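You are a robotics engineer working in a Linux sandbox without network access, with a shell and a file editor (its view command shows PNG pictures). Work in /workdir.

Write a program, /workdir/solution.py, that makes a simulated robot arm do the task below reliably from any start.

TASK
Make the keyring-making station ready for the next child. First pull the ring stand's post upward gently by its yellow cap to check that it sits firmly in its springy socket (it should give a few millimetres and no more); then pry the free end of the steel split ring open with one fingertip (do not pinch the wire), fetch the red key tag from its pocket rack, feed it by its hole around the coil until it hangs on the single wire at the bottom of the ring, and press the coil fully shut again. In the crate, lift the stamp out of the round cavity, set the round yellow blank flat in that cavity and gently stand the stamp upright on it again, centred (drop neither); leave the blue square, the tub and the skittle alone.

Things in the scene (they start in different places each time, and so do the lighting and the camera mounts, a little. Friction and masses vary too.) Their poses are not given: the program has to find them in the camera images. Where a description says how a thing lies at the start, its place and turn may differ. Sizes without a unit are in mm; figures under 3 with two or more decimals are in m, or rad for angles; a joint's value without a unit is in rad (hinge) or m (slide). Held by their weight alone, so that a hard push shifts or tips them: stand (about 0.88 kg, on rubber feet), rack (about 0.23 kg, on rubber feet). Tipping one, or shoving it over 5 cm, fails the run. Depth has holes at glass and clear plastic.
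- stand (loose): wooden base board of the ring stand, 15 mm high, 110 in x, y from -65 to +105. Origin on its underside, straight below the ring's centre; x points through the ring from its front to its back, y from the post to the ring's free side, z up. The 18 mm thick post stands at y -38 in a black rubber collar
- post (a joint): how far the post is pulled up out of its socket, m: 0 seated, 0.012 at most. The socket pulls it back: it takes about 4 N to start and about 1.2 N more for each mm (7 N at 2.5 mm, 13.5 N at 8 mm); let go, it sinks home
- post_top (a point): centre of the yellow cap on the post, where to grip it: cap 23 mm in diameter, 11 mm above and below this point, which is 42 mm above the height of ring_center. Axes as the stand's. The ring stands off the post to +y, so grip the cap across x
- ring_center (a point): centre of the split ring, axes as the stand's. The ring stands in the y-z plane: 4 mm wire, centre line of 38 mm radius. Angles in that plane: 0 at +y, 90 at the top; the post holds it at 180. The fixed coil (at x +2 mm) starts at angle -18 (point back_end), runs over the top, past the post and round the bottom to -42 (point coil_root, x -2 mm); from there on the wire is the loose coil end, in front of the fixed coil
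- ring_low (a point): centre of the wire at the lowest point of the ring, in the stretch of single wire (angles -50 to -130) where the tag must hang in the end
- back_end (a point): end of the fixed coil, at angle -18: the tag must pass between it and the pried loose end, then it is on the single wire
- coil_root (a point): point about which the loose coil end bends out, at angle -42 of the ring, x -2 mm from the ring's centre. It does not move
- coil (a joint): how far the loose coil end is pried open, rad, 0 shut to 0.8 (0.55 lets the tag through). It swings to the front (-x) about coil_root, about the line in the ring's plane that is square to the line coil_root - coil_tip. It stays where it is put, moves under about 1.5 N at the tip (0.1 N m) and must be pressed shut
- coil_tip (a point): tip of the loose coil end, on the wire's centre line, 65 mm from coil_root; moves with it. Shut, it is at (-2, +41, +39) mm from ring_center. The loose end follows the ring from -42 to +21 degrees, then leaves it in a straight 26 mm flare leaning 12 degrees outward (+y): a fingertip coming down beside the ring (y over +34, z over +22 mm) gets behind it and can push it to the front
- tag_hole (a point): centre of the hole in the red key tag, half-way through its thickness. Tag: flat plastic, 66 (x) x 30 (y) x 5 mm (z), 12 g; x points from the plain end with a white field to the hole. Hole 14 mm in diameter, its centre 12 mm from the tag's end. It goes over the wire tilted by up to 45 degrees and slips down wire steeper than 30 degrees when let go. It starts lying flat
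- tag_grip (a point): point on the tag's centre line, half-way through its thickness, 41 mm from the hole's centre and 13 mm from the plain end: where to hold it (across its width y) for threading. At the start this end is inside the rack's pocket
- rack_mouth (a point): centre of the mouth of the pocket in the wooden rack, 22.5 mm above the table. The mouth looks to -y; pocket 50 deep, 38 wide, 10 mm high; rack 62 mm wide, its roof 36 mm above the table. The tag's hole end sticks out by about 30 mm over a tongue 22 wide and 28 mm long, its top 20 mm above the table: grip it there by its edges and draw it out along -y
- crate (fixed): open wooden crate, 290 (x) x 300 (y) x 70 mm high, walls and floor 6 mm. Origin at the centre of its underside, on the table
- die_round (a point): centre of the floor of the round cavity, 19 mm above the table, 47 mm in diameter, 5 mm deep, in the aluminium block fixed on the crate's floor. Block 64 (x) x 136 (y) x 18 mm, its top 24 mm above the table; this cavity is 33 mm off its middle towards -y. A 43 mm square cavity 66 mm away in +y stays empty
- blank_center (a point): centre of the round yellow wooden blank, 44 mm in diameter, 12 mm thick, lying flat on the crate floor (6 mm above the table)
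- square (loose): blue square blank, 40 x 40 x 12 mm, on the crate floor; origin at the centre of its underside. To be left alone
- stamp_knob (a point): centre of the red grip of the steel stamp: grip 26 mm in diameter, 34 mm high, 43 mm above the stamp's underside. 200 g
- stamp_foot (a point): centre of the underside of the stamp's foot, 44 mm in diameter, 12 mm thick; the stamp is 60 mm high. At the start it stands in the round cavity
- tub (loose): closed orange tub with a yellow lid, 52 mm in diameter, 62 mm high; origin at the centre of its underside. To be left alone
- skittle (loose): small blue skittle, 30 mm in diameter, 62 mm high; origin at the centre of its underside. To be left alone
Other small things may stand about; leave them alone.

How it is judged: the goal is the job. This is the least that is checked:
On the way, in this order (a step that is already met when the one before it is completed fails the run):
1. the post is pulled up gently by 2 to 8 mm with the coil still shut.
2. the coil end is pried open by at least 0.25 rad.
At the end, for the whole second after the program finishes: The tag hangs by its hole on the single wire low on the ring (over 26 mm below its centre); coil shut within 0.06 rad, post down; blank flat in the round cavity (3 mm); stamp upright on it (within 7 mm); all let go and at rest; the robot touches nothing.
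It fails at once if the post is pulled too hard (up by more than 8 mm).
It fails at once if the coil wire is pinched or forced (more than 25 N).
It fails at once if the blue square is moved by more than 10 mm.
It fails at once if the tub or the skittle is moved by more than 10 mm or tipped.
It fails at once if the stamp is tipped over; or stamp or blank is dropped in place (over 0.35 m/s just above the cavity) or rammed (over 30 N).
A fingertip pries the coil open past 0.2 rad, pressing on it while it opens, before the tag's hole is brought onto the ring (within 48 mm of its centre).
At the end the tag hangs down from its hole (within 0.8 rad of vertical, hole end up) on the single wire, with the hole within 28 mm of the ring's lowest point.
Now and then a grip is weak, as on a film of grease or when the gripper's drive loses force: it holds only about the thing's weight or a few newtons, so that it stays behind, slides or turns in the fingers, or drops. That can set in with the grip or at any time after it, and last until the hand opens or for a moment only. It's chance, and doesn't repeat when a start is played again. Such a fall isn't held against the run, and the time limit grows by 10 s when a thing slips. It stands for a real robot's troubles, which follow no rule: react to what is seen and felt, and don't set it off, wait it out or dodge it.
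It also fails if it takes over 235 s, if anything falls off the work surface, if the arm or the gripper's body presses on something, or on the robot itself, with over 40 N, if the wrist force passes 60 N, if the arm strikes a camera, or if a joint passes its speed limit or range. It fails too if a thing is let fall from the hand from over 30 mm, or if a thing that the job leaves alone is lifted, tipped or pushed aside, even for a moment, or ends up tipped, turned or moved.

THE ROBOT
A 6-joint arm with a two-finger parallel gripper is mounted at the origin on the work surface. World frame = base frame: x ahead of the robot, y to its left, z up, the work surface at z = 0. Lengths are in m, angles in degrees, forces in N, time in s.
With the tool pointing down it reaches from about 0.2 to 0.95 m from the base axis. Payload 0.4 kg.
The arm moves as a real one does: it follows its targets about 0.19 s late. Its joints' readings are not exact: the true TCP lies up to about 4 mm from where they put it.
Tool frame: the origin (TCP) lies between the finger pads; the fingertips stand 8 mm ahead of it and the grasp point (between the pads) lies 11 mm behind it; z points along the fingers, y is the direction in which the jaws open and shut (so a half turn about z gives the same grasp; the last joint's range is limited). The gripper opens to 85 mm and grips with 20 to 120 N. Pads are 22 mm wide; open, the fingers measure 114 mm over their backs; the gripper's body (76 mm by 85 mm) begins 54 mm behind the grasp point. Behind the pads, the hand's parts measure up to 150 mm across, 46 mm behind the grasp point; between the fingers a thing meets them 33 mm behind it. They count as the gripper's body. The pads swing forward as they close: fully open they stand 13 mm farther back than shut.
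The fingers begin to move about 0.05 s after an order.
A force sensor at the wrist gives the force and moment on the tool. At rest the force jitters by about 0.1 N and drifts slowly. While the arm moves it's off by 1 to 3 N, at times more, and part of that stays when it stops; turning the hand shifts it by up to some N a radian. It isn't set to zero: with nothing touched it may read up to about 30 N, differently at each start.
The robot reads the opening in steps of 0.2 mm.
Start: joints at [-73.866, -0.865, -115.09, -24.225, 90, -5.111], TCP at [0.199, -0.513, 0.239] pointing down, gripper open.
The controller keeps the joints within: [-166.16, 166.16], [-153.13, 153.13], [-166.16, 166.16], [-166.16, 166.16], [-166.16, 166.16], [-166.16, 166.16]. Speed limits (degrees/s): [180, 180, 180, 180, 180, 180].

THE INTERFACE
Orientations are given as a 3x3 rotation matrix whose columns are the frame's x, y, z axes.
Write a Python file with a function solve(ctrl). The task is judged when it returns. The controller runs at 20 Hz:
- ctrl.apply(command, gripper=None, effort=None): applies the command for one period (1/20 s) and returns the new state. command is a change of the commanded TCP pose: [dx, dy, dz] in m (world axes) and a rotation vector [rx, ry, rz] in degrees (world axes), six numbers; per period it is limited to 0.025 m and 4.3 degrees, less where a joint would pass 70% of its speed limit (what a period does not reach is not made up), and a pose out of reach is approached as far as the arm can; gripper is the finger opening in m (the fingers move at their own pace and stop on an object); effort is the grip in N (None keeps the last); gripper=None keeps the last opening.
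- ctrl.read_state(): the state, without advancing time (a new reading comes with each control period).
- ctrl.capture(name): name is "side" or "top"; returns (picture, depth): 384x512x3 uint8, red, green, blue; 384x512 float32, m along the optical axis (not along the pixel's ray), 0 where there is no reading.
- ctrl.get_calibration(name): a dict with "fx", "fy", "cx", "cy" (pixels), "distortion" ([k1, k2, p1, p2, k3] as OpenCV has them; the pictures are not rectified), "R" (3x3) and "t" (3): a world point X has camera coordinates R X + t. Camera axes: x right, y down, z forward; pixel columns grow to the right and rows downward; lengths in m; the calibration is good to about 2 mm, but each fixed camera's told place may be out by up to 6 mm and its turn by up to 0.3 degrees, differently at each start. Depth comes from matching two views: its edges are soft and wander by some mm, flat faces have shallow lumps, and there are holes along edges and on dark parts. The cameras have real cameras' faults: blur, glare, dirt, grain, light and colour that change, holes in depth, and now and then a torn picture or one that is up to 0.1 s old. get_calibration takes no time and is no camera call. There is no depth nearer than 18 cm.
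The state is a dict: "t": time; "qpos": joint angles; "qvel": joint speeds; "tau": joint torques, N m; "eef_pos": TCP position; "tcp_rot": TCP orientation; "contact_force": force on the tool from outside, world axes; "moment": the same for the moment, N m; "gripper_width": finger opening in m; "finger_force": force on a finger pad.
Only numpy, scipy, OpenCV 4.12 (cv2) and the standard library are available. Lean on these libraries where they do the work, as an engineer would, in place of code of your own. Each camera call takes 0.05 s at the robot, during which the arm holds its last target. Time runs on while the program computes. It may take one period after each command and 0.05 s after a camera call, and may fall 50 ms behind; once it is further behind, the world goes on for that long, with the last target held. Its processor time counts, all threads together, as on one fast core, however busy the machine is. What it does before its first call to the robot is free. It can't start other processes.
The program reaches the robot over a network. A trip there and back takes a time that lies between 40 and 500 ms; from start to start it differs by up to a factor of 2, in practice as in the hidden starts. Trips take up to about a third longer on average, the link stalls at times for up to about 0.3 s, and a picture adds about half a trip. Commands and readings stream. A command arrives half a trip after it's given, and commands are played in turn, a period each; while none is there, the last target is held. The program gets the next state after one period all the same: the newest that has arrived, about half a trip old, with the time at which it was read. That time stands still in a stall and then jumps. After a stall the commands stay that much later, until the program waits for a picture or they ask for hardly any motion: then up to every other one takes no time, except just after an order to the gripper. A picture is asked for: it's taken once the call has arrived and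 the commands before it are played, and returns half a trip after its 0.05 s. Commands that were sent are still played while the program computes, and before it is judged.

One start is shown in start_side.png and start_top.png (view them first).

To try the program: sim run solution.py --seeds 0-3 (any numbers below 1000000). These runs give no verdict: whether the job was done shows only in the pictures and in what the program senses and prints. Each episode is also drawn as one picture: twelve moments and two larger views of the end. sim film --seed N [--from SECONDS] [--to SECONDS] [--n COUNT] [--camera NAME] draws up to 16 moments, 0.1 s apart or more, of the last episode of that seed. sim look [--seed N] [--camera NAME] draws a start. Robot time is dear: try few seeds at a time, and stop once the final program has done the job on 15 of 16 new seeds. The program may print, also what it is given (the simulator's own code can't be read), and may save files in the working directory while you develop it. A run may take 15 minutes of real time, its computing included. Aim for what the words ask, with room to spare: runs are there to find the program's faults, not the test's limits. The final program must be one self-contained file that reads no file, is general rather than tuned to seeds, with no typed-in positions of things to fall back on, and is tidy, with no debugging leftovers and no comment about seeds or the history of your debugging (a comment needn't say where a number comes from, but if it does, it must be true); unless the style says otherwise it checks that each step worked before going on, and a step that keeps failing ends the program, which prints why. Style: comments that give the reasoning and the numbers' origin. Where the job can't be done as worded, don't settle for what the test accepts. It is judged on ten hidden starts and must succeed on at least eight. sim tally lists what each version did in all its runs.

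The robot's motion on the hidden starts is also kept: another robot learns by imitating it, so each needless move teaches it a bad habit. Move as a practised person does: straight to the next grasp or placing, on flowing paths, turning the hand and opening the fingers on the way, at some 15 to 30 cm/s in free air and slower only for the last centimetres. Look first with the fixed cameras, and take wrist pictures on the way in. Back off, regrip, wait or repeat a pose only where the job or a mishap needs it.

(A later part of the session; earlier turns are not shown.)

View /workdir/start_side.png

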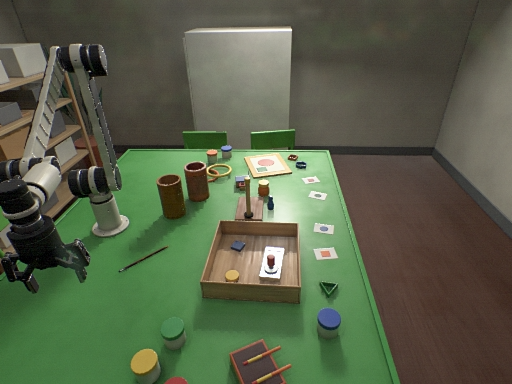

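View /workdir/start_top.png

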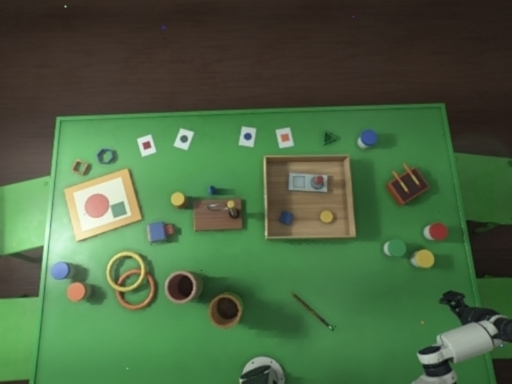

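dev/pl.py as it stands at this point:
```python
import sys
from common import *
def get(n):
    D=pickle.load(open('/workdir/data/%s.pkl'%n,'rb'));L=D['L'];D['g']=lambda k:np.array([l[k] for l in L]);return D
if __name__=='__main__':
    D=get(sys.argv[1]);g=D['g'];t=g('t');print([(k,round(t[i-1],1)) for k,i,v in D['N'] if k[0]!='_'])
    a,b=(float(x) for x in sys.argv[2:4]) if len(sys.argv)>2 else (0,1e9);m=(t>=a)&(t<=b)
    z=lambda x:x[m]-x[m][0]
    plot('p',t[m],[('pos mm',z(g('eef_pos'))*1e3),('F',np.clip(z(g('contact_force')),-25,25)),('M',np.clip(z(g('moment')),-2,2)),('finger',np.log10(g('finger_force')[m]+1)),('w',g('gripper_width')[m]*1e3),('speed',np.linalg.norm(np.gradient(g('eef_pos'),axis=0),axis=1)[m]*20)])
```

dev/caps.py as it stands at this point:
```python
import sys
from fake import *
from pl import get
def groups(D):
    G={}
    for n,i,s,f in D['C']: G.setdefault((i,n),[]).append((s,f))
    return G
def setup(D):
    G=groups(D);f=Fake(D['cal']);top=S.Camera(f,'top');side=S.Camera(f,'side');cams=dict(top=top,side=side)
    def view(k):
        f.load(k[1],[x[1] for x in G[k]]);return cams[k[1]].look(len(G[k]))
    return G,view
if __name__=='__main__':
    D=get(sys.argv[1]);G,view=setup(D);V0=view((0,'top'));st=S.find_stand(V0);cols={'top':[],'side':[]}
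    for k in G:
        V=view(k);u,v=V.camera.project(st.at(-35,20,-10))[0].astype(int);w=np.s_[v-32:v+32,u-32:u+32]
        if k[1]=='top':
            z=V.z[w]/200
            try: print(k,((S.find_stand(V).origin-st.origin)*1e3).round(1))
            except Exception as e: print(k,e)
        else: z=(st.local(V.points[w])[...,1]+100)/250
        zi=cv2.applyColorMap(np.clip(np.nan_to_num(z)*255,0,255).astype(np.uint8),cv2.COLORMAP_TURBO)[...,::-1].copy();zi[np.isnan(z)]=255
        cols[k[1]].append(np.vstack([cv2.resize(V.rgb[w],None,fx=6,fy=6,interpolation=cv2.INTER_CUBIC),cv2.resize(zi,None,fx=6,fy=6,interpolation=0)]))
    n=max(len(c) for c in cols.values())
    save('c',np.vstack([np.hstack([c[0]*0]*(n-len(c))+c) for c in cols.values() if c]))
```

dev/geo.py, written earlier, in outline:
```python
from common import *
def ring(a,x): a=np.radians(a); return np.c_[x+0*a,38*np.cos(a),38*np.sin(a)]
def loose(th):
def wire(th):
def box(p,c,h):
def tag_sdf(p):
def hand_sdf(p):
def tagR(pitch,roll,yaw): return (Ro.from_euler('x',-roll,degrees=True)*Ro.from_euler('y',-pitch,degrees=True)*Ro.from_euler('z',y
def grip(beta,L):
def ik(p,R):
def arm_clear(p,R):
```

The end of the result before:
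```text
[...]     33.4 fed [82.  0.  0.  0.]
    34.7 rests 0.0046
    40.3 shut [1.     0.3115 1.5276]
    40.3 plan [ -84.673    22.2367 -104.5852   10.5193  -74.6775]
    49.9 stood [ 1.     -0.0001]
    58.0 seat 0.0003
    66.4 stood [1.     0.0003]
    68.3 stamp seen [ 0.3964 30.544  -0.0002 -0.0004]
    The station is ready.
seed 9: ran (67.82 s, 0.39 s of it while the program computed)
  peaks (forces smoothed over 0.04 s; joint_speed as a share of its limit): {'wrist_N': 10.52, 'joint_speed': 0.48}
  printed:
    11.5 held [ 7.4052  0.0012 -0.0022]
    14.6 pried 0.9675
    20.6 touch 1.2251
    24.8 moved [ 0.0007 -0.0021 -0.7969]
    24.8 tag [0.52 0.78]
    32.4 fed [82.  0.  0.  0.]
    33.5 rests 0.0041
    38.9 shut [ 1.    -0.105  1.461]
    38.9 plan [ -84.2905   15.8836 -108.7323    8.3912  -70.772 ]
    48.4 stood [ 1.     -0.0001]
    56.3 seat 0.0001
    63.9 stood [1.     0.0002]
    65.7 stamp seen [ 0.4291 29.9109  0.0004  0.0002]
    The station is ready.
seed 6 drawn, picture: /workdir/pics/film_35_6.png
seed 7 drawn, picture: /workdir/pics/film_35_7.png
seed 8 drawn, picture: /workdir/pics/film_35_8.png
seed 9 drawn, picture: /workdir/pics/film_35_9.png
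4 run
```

```bash
cd /workdir/dev; python3 pl.py r6 19 34 >/dev/null; cp ../pics/p.png ../pics/p1.png; python3 pl.py r6 53 108 >/dev/null; cp ../pics/p.png ../pics/p2.png;  python3 pl.py r7 41 56 >/dev/null
```

View /workdir/pics/p1.png

View /workdir/pics/p2.png

View /workdir/pics/p.png

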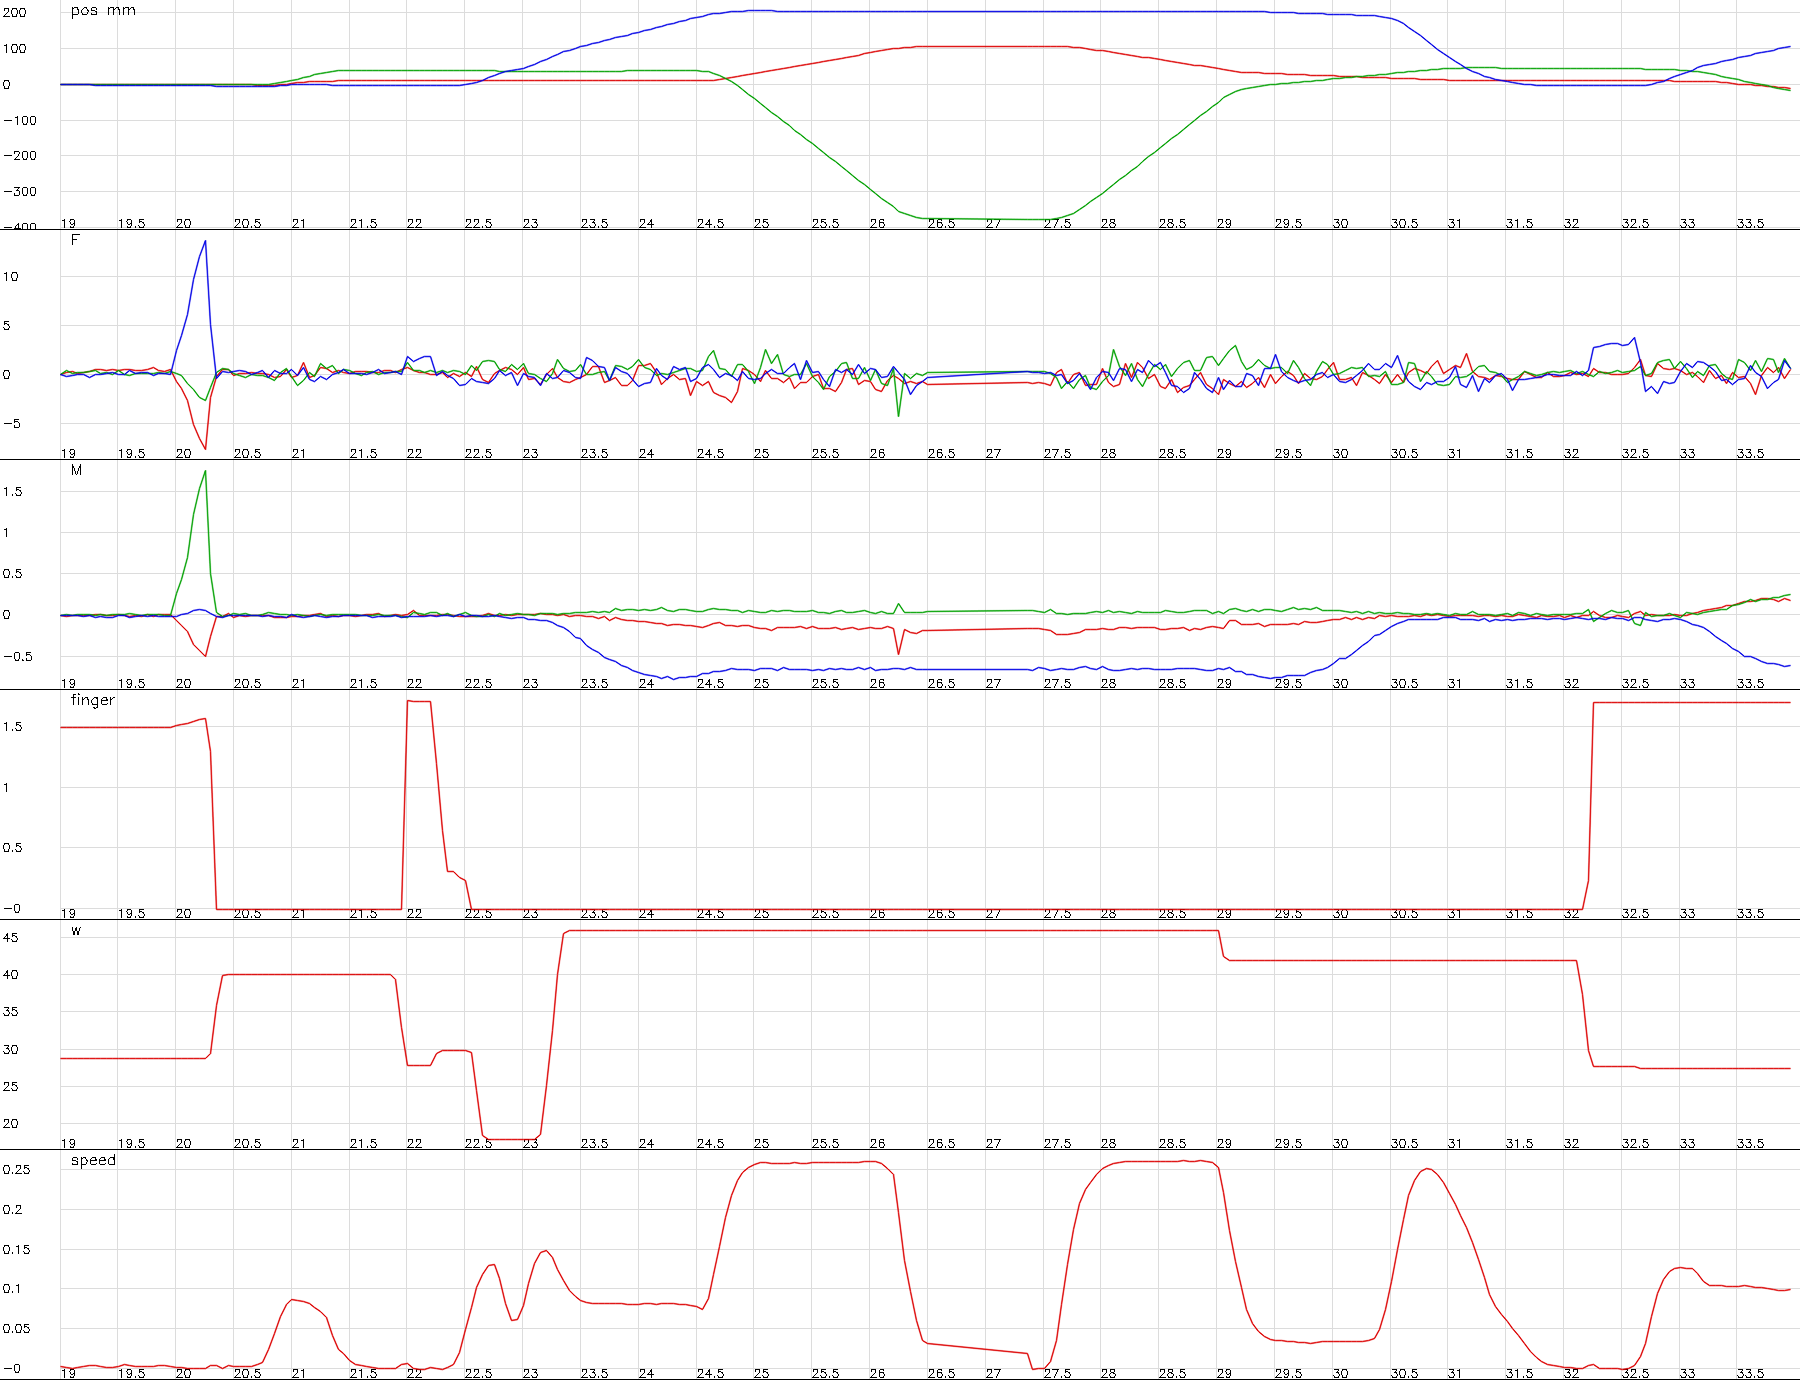

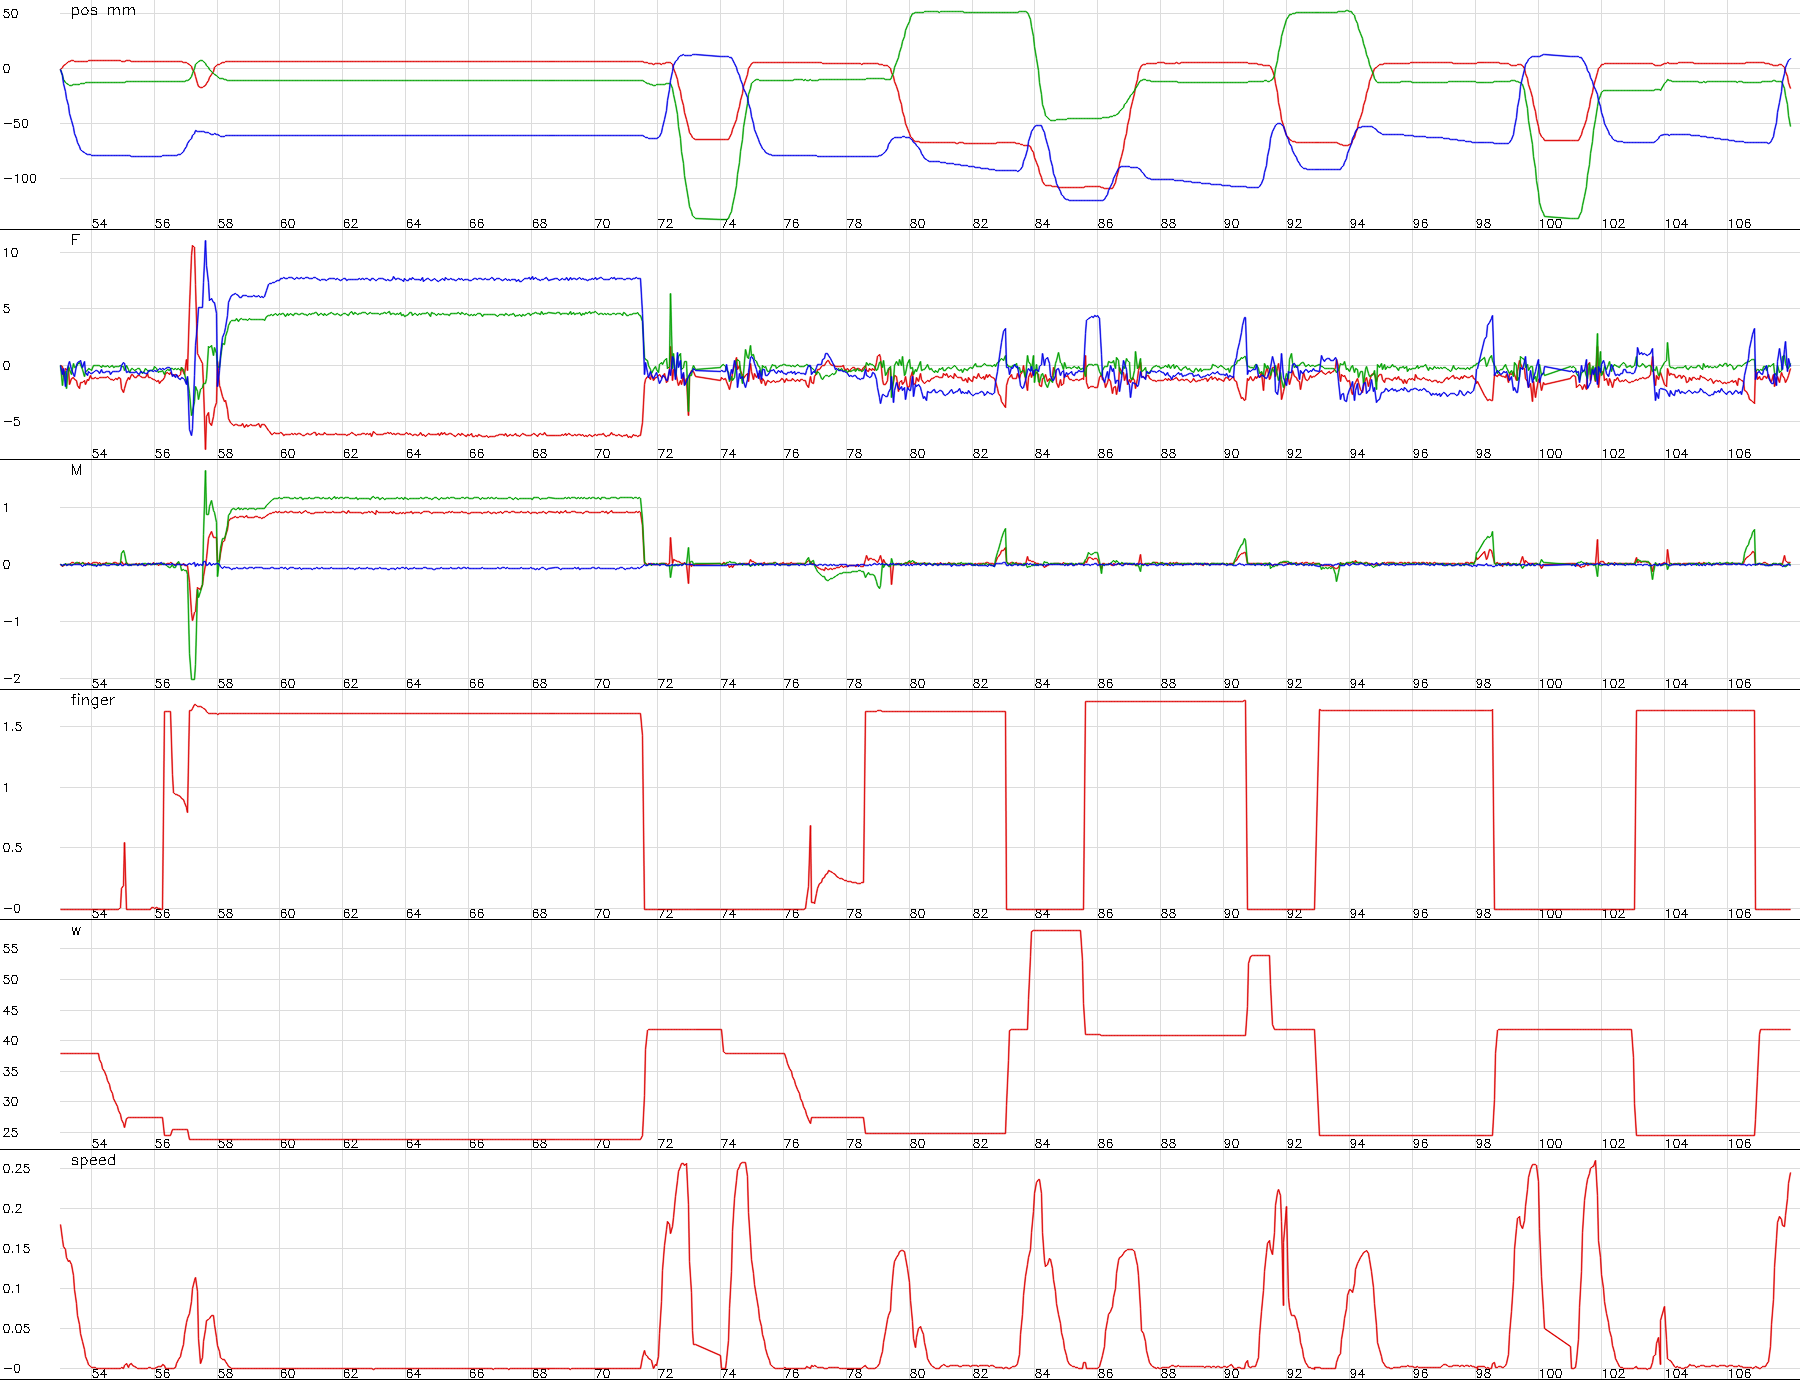

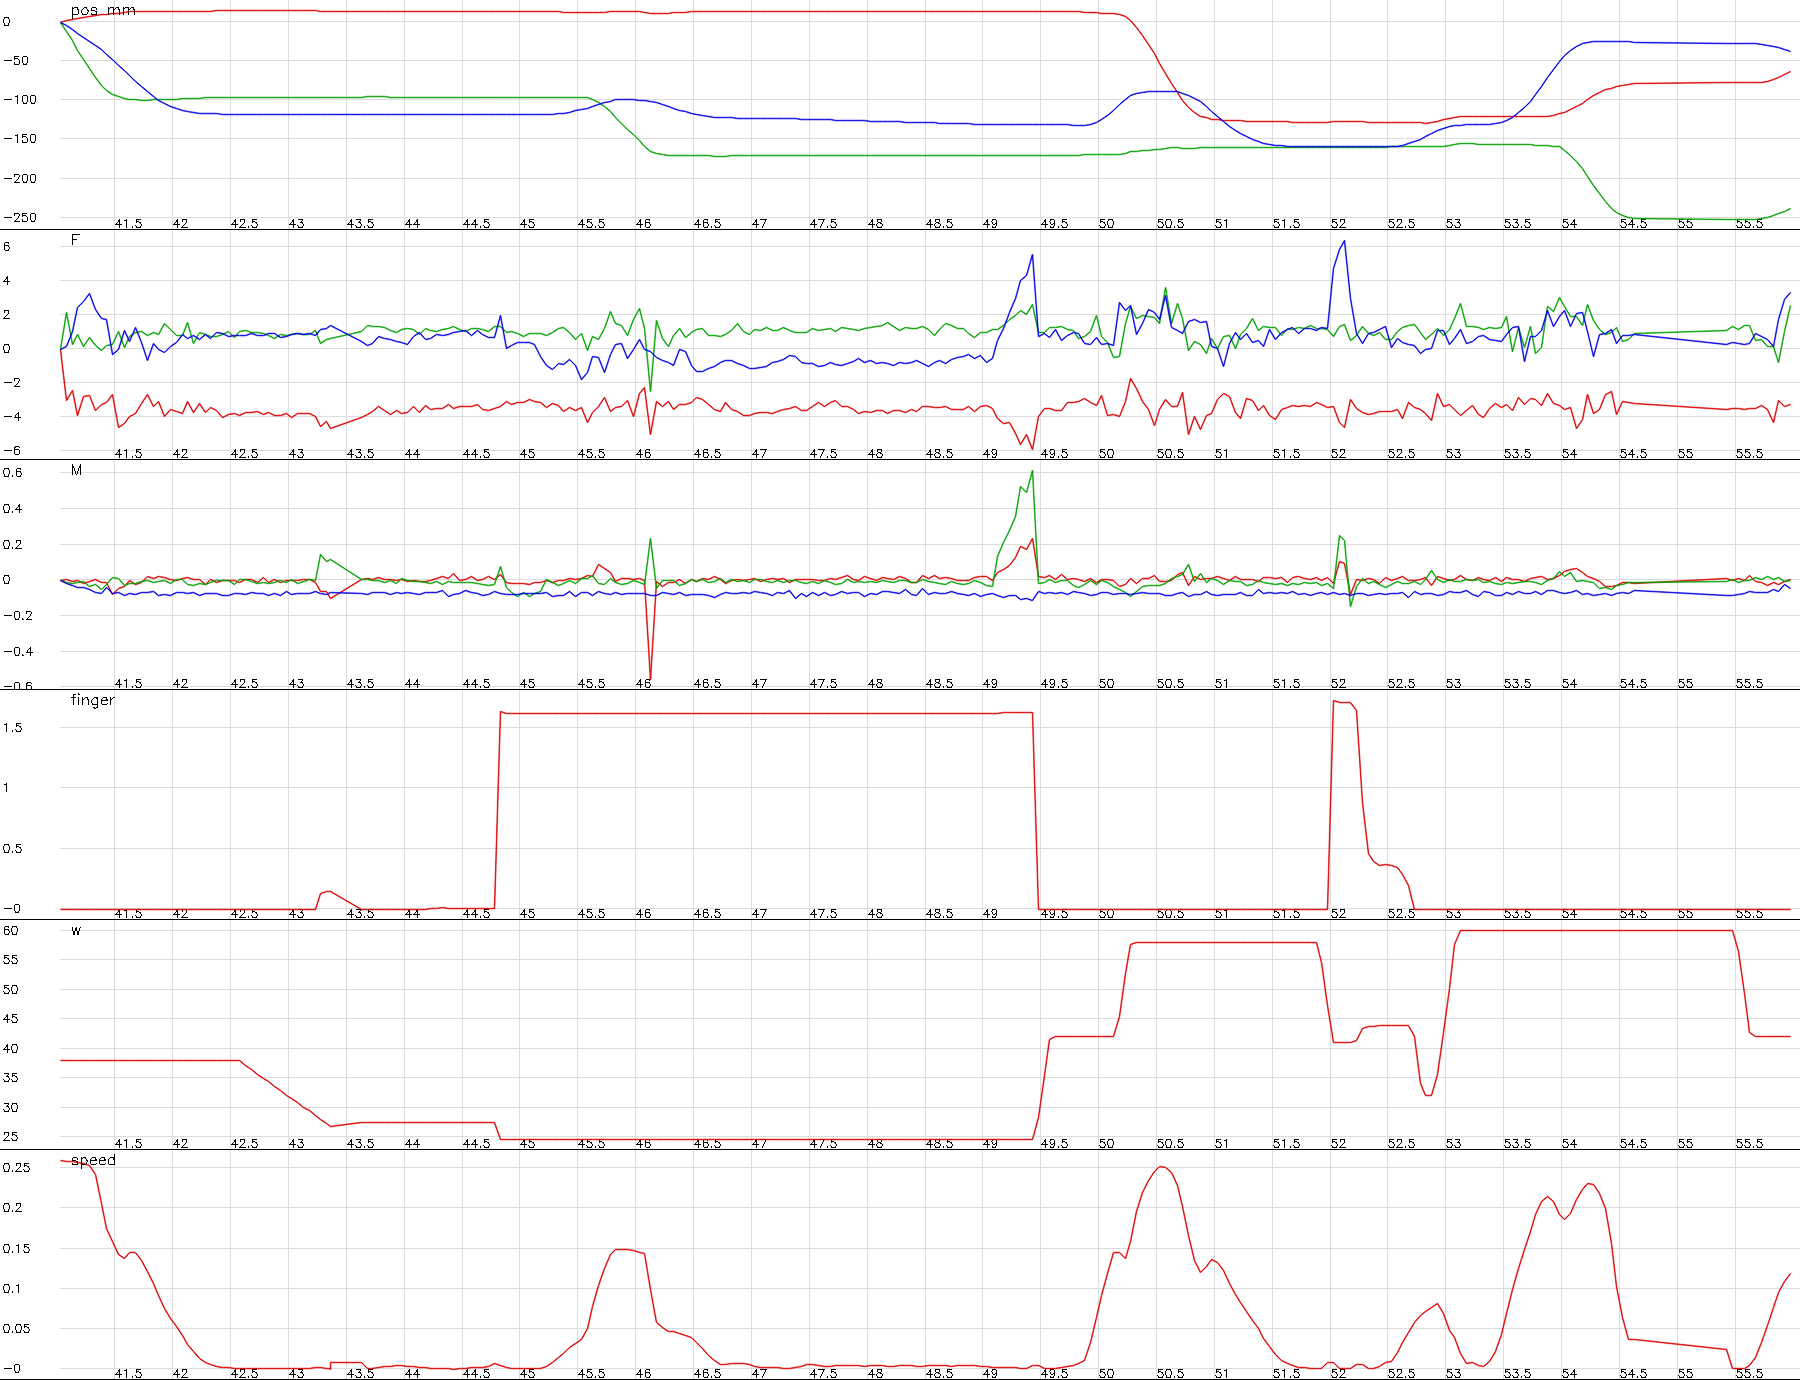

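```bash
cd /workdir/dev; cat > audit.py <<'E'
from caps import *
import geo
np.set_printoptions(precision=1,suppress=True,linewidth=220)
MM=1e-3
def hand(P,s):
    w=s['gripper_width']*1e3;q=(P-s['eef_pos'])@s['tcp_rot']*1e3;up=S.tip_reach(w)*1e3-q[:,2]
    gx=abs(q[:,0])-np.interp(up,[0,30,45,65,73,170,175],[11,13,20,20,39,41,32]);out=np.where(up<115,w/2+np.interp(up,[0,30,47],[14.5,16,32]),41);out=np.where((up>80)&(up<115),np.maximum(out,66),out)
    gy=np.maximum(abs(q[:,1])-out,np.where(up<45,np.minimum(w/2-abs(q[:,1]),45-up),-99))
    g=np.stack([gx,gy,-up,up-270],1);return (np.linalg.norm(np.maximum(g,0),axis=1)+np.minimum(g.max(1),0)).min()
def armgap(P,s):
    p3,p4,p5,C,E=frames(s['qpos']);Q=np.vstack([p4+np.outer(np.linspace(-.03,.045,4),E[:,1]),p4+D4*E[:,1]+np.outer(np.linspace(.03,.17,6),E[:,2])])
    return (S.cKDTree(P).query(Q)[0].min()-.035)*1e3
for n in sys.argv[1:]:
    D=get(n);G,view=setup(D);V=view((0,'top'));st=S.find_stand(V);rk=S.find_rack(V);cr=S.find_crate(V);die=S.find_die(V,cr);bl=S.find_blank(V,cr)[0];L=D['L'];N=D['N']
    ok=np.isfinite(V.z)&(V.smooth>10)&(abs(V.z-V.smooth)<6)&(V.points[...,0]>.15)&(V.z<175)&(V.points[...,1]>-.45)
    sl=st.local(V.points);onst=(abs(sl[...,0])<58)&(abs(sl[...,1]-20)<88)|(V.z>70)&V.near(st.origin,130);inc=abs(cr.local(V.points)[...,:2]).max(-1)<165;rl=rk.local(V.points);onr=V.near(rk.at(0,15,0),60)
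    sets=dict(other=V.points[ok&~onst&~inc&~onr],roof=rk.at([(x,y,36) for x in range(-31,32,4) for y in(0,30,59)]),crate=V.points[ok&inc&~V.near(bl,32)&~V.near(die.at(0,33,0),85)])
    b=np.linspace(0,6.3,16);ring=lambda r,z:np.c_[r*np.cos(b),r*np.sin(b),0*b+z]*MM
    errs=[(i,v) for k,i,v in N if k[0]=='_'];res={}
    notes=[(k,i,v) for k,i,v in N if k[0]!='_'];stood=[i for k,i,v in notes if k=='stood'];fi=lambda key:[i for k,i,v in notes if k==key]
    for i in range(80,len(L)):
        e=([v for j,v in errs if j>=i] or [errs[-1][1]])[0];s=dict(L[i],eef_pos=L[i]['eef_pos']+e['error']);sf=S.Frame.level(e['stand'],134);t=round(s['t'],1)
        def put(k,g): res[k]=min(res.get(k,(999,0)),(round(float(g)),t))
        for k,P in sets.items(): put(k,hand(P,s))
        put('arm',armgap(sets['other'],s))
        if fi('pried') and i>fi('pried')[0]+8:
            put('post',hand(sf.at(0,-38,0)+np.vstack([ring(11.5,53),ring(9,0)]),s))
            if not fi('shut') or i<fi('shut')[0]-75: put('wire',hand(sf.at(np.vstack([S.wire_line(.72),S.wire_line(.72)[:1]*.5+S.wire_line(.72)[1:2]*.5])),s)-2)
        if fi('held') and i>fi('held')[-1]+5: put('fixed',hand(sf.at(S.ring_arc(-18,150,2)),s)-2)
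        if s['gripper_width']>.04 and fi('plan') and i>fi('plan')[0]:
            past=[j for j in stood if j<=i];c=np.r_[(L[past[-1]-1]['eef_pos']+e['error'])[:2],0] if past else die.origin
            top=(L[past[-1]-1]['eef_pos'][2]+e['error'][2])*1e3-7.9+27 if past else 79
            q=(c-s['eef_pos'])[:2]
            if np.linalg.norm(q)>.005: put('stamp',hand(c+ring(13,top),s))
    q=D['g']('qpos');print(n,res,'q3 %.0f q4 %.0f q6 %.0f..%.0f'%(q[:,2].min(),q[:,3].min(),q[:,5].min(),q[:,5].max()))
E
python3 -W ignore audit.py r6 r7 r8 r9
```

```text
r6 {'other': (18, 16.1), 'roof': (2, 15.7), 'crate': (22, 85.2), 'arm': (23, 41.1), 'fixed': (3, 11.9), 'post': (24, 28.5), 'wire': (3, 14.2), 'stamp': (4, 92.0)} q3 -149 q4 -90 q6 -25..127
r7 {'other': (25, 34.5), 'roof': (1, 16.2), 'crate': (13, 51.8), 'arm': (43, 21.6), 'fixed': (2, 12.4), 'post': (37, 40.4), 'wire': (-2, 31.2), 'stamp': (3, 74.7)} q3 -139 q4 -83 q6 -5..112
r8 {'other': (22, 16.8), 'roof': (1, 16.1), 'crate': (24, 59.9), 'arm': (48, 21.7), 'fixed': (3, 12.5), 'post': (37, 41.5), 'wire': (-2, 32.5), 'stamp': (9, 59.4)} q3 -139 q4 -87 q6 -5..126
r9 {'other': (49, 35.0), 'roof': (1, 16.7), 'crate': (9, 51.3), 'arm': (47, 17.2), 'fixed': (3, 12.9), 'post': (35, 40.4), 'wire': (0, 31.4), 'stamp': (7, 57.6)} q3 -139 q4 -88 q6 -5..105
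```

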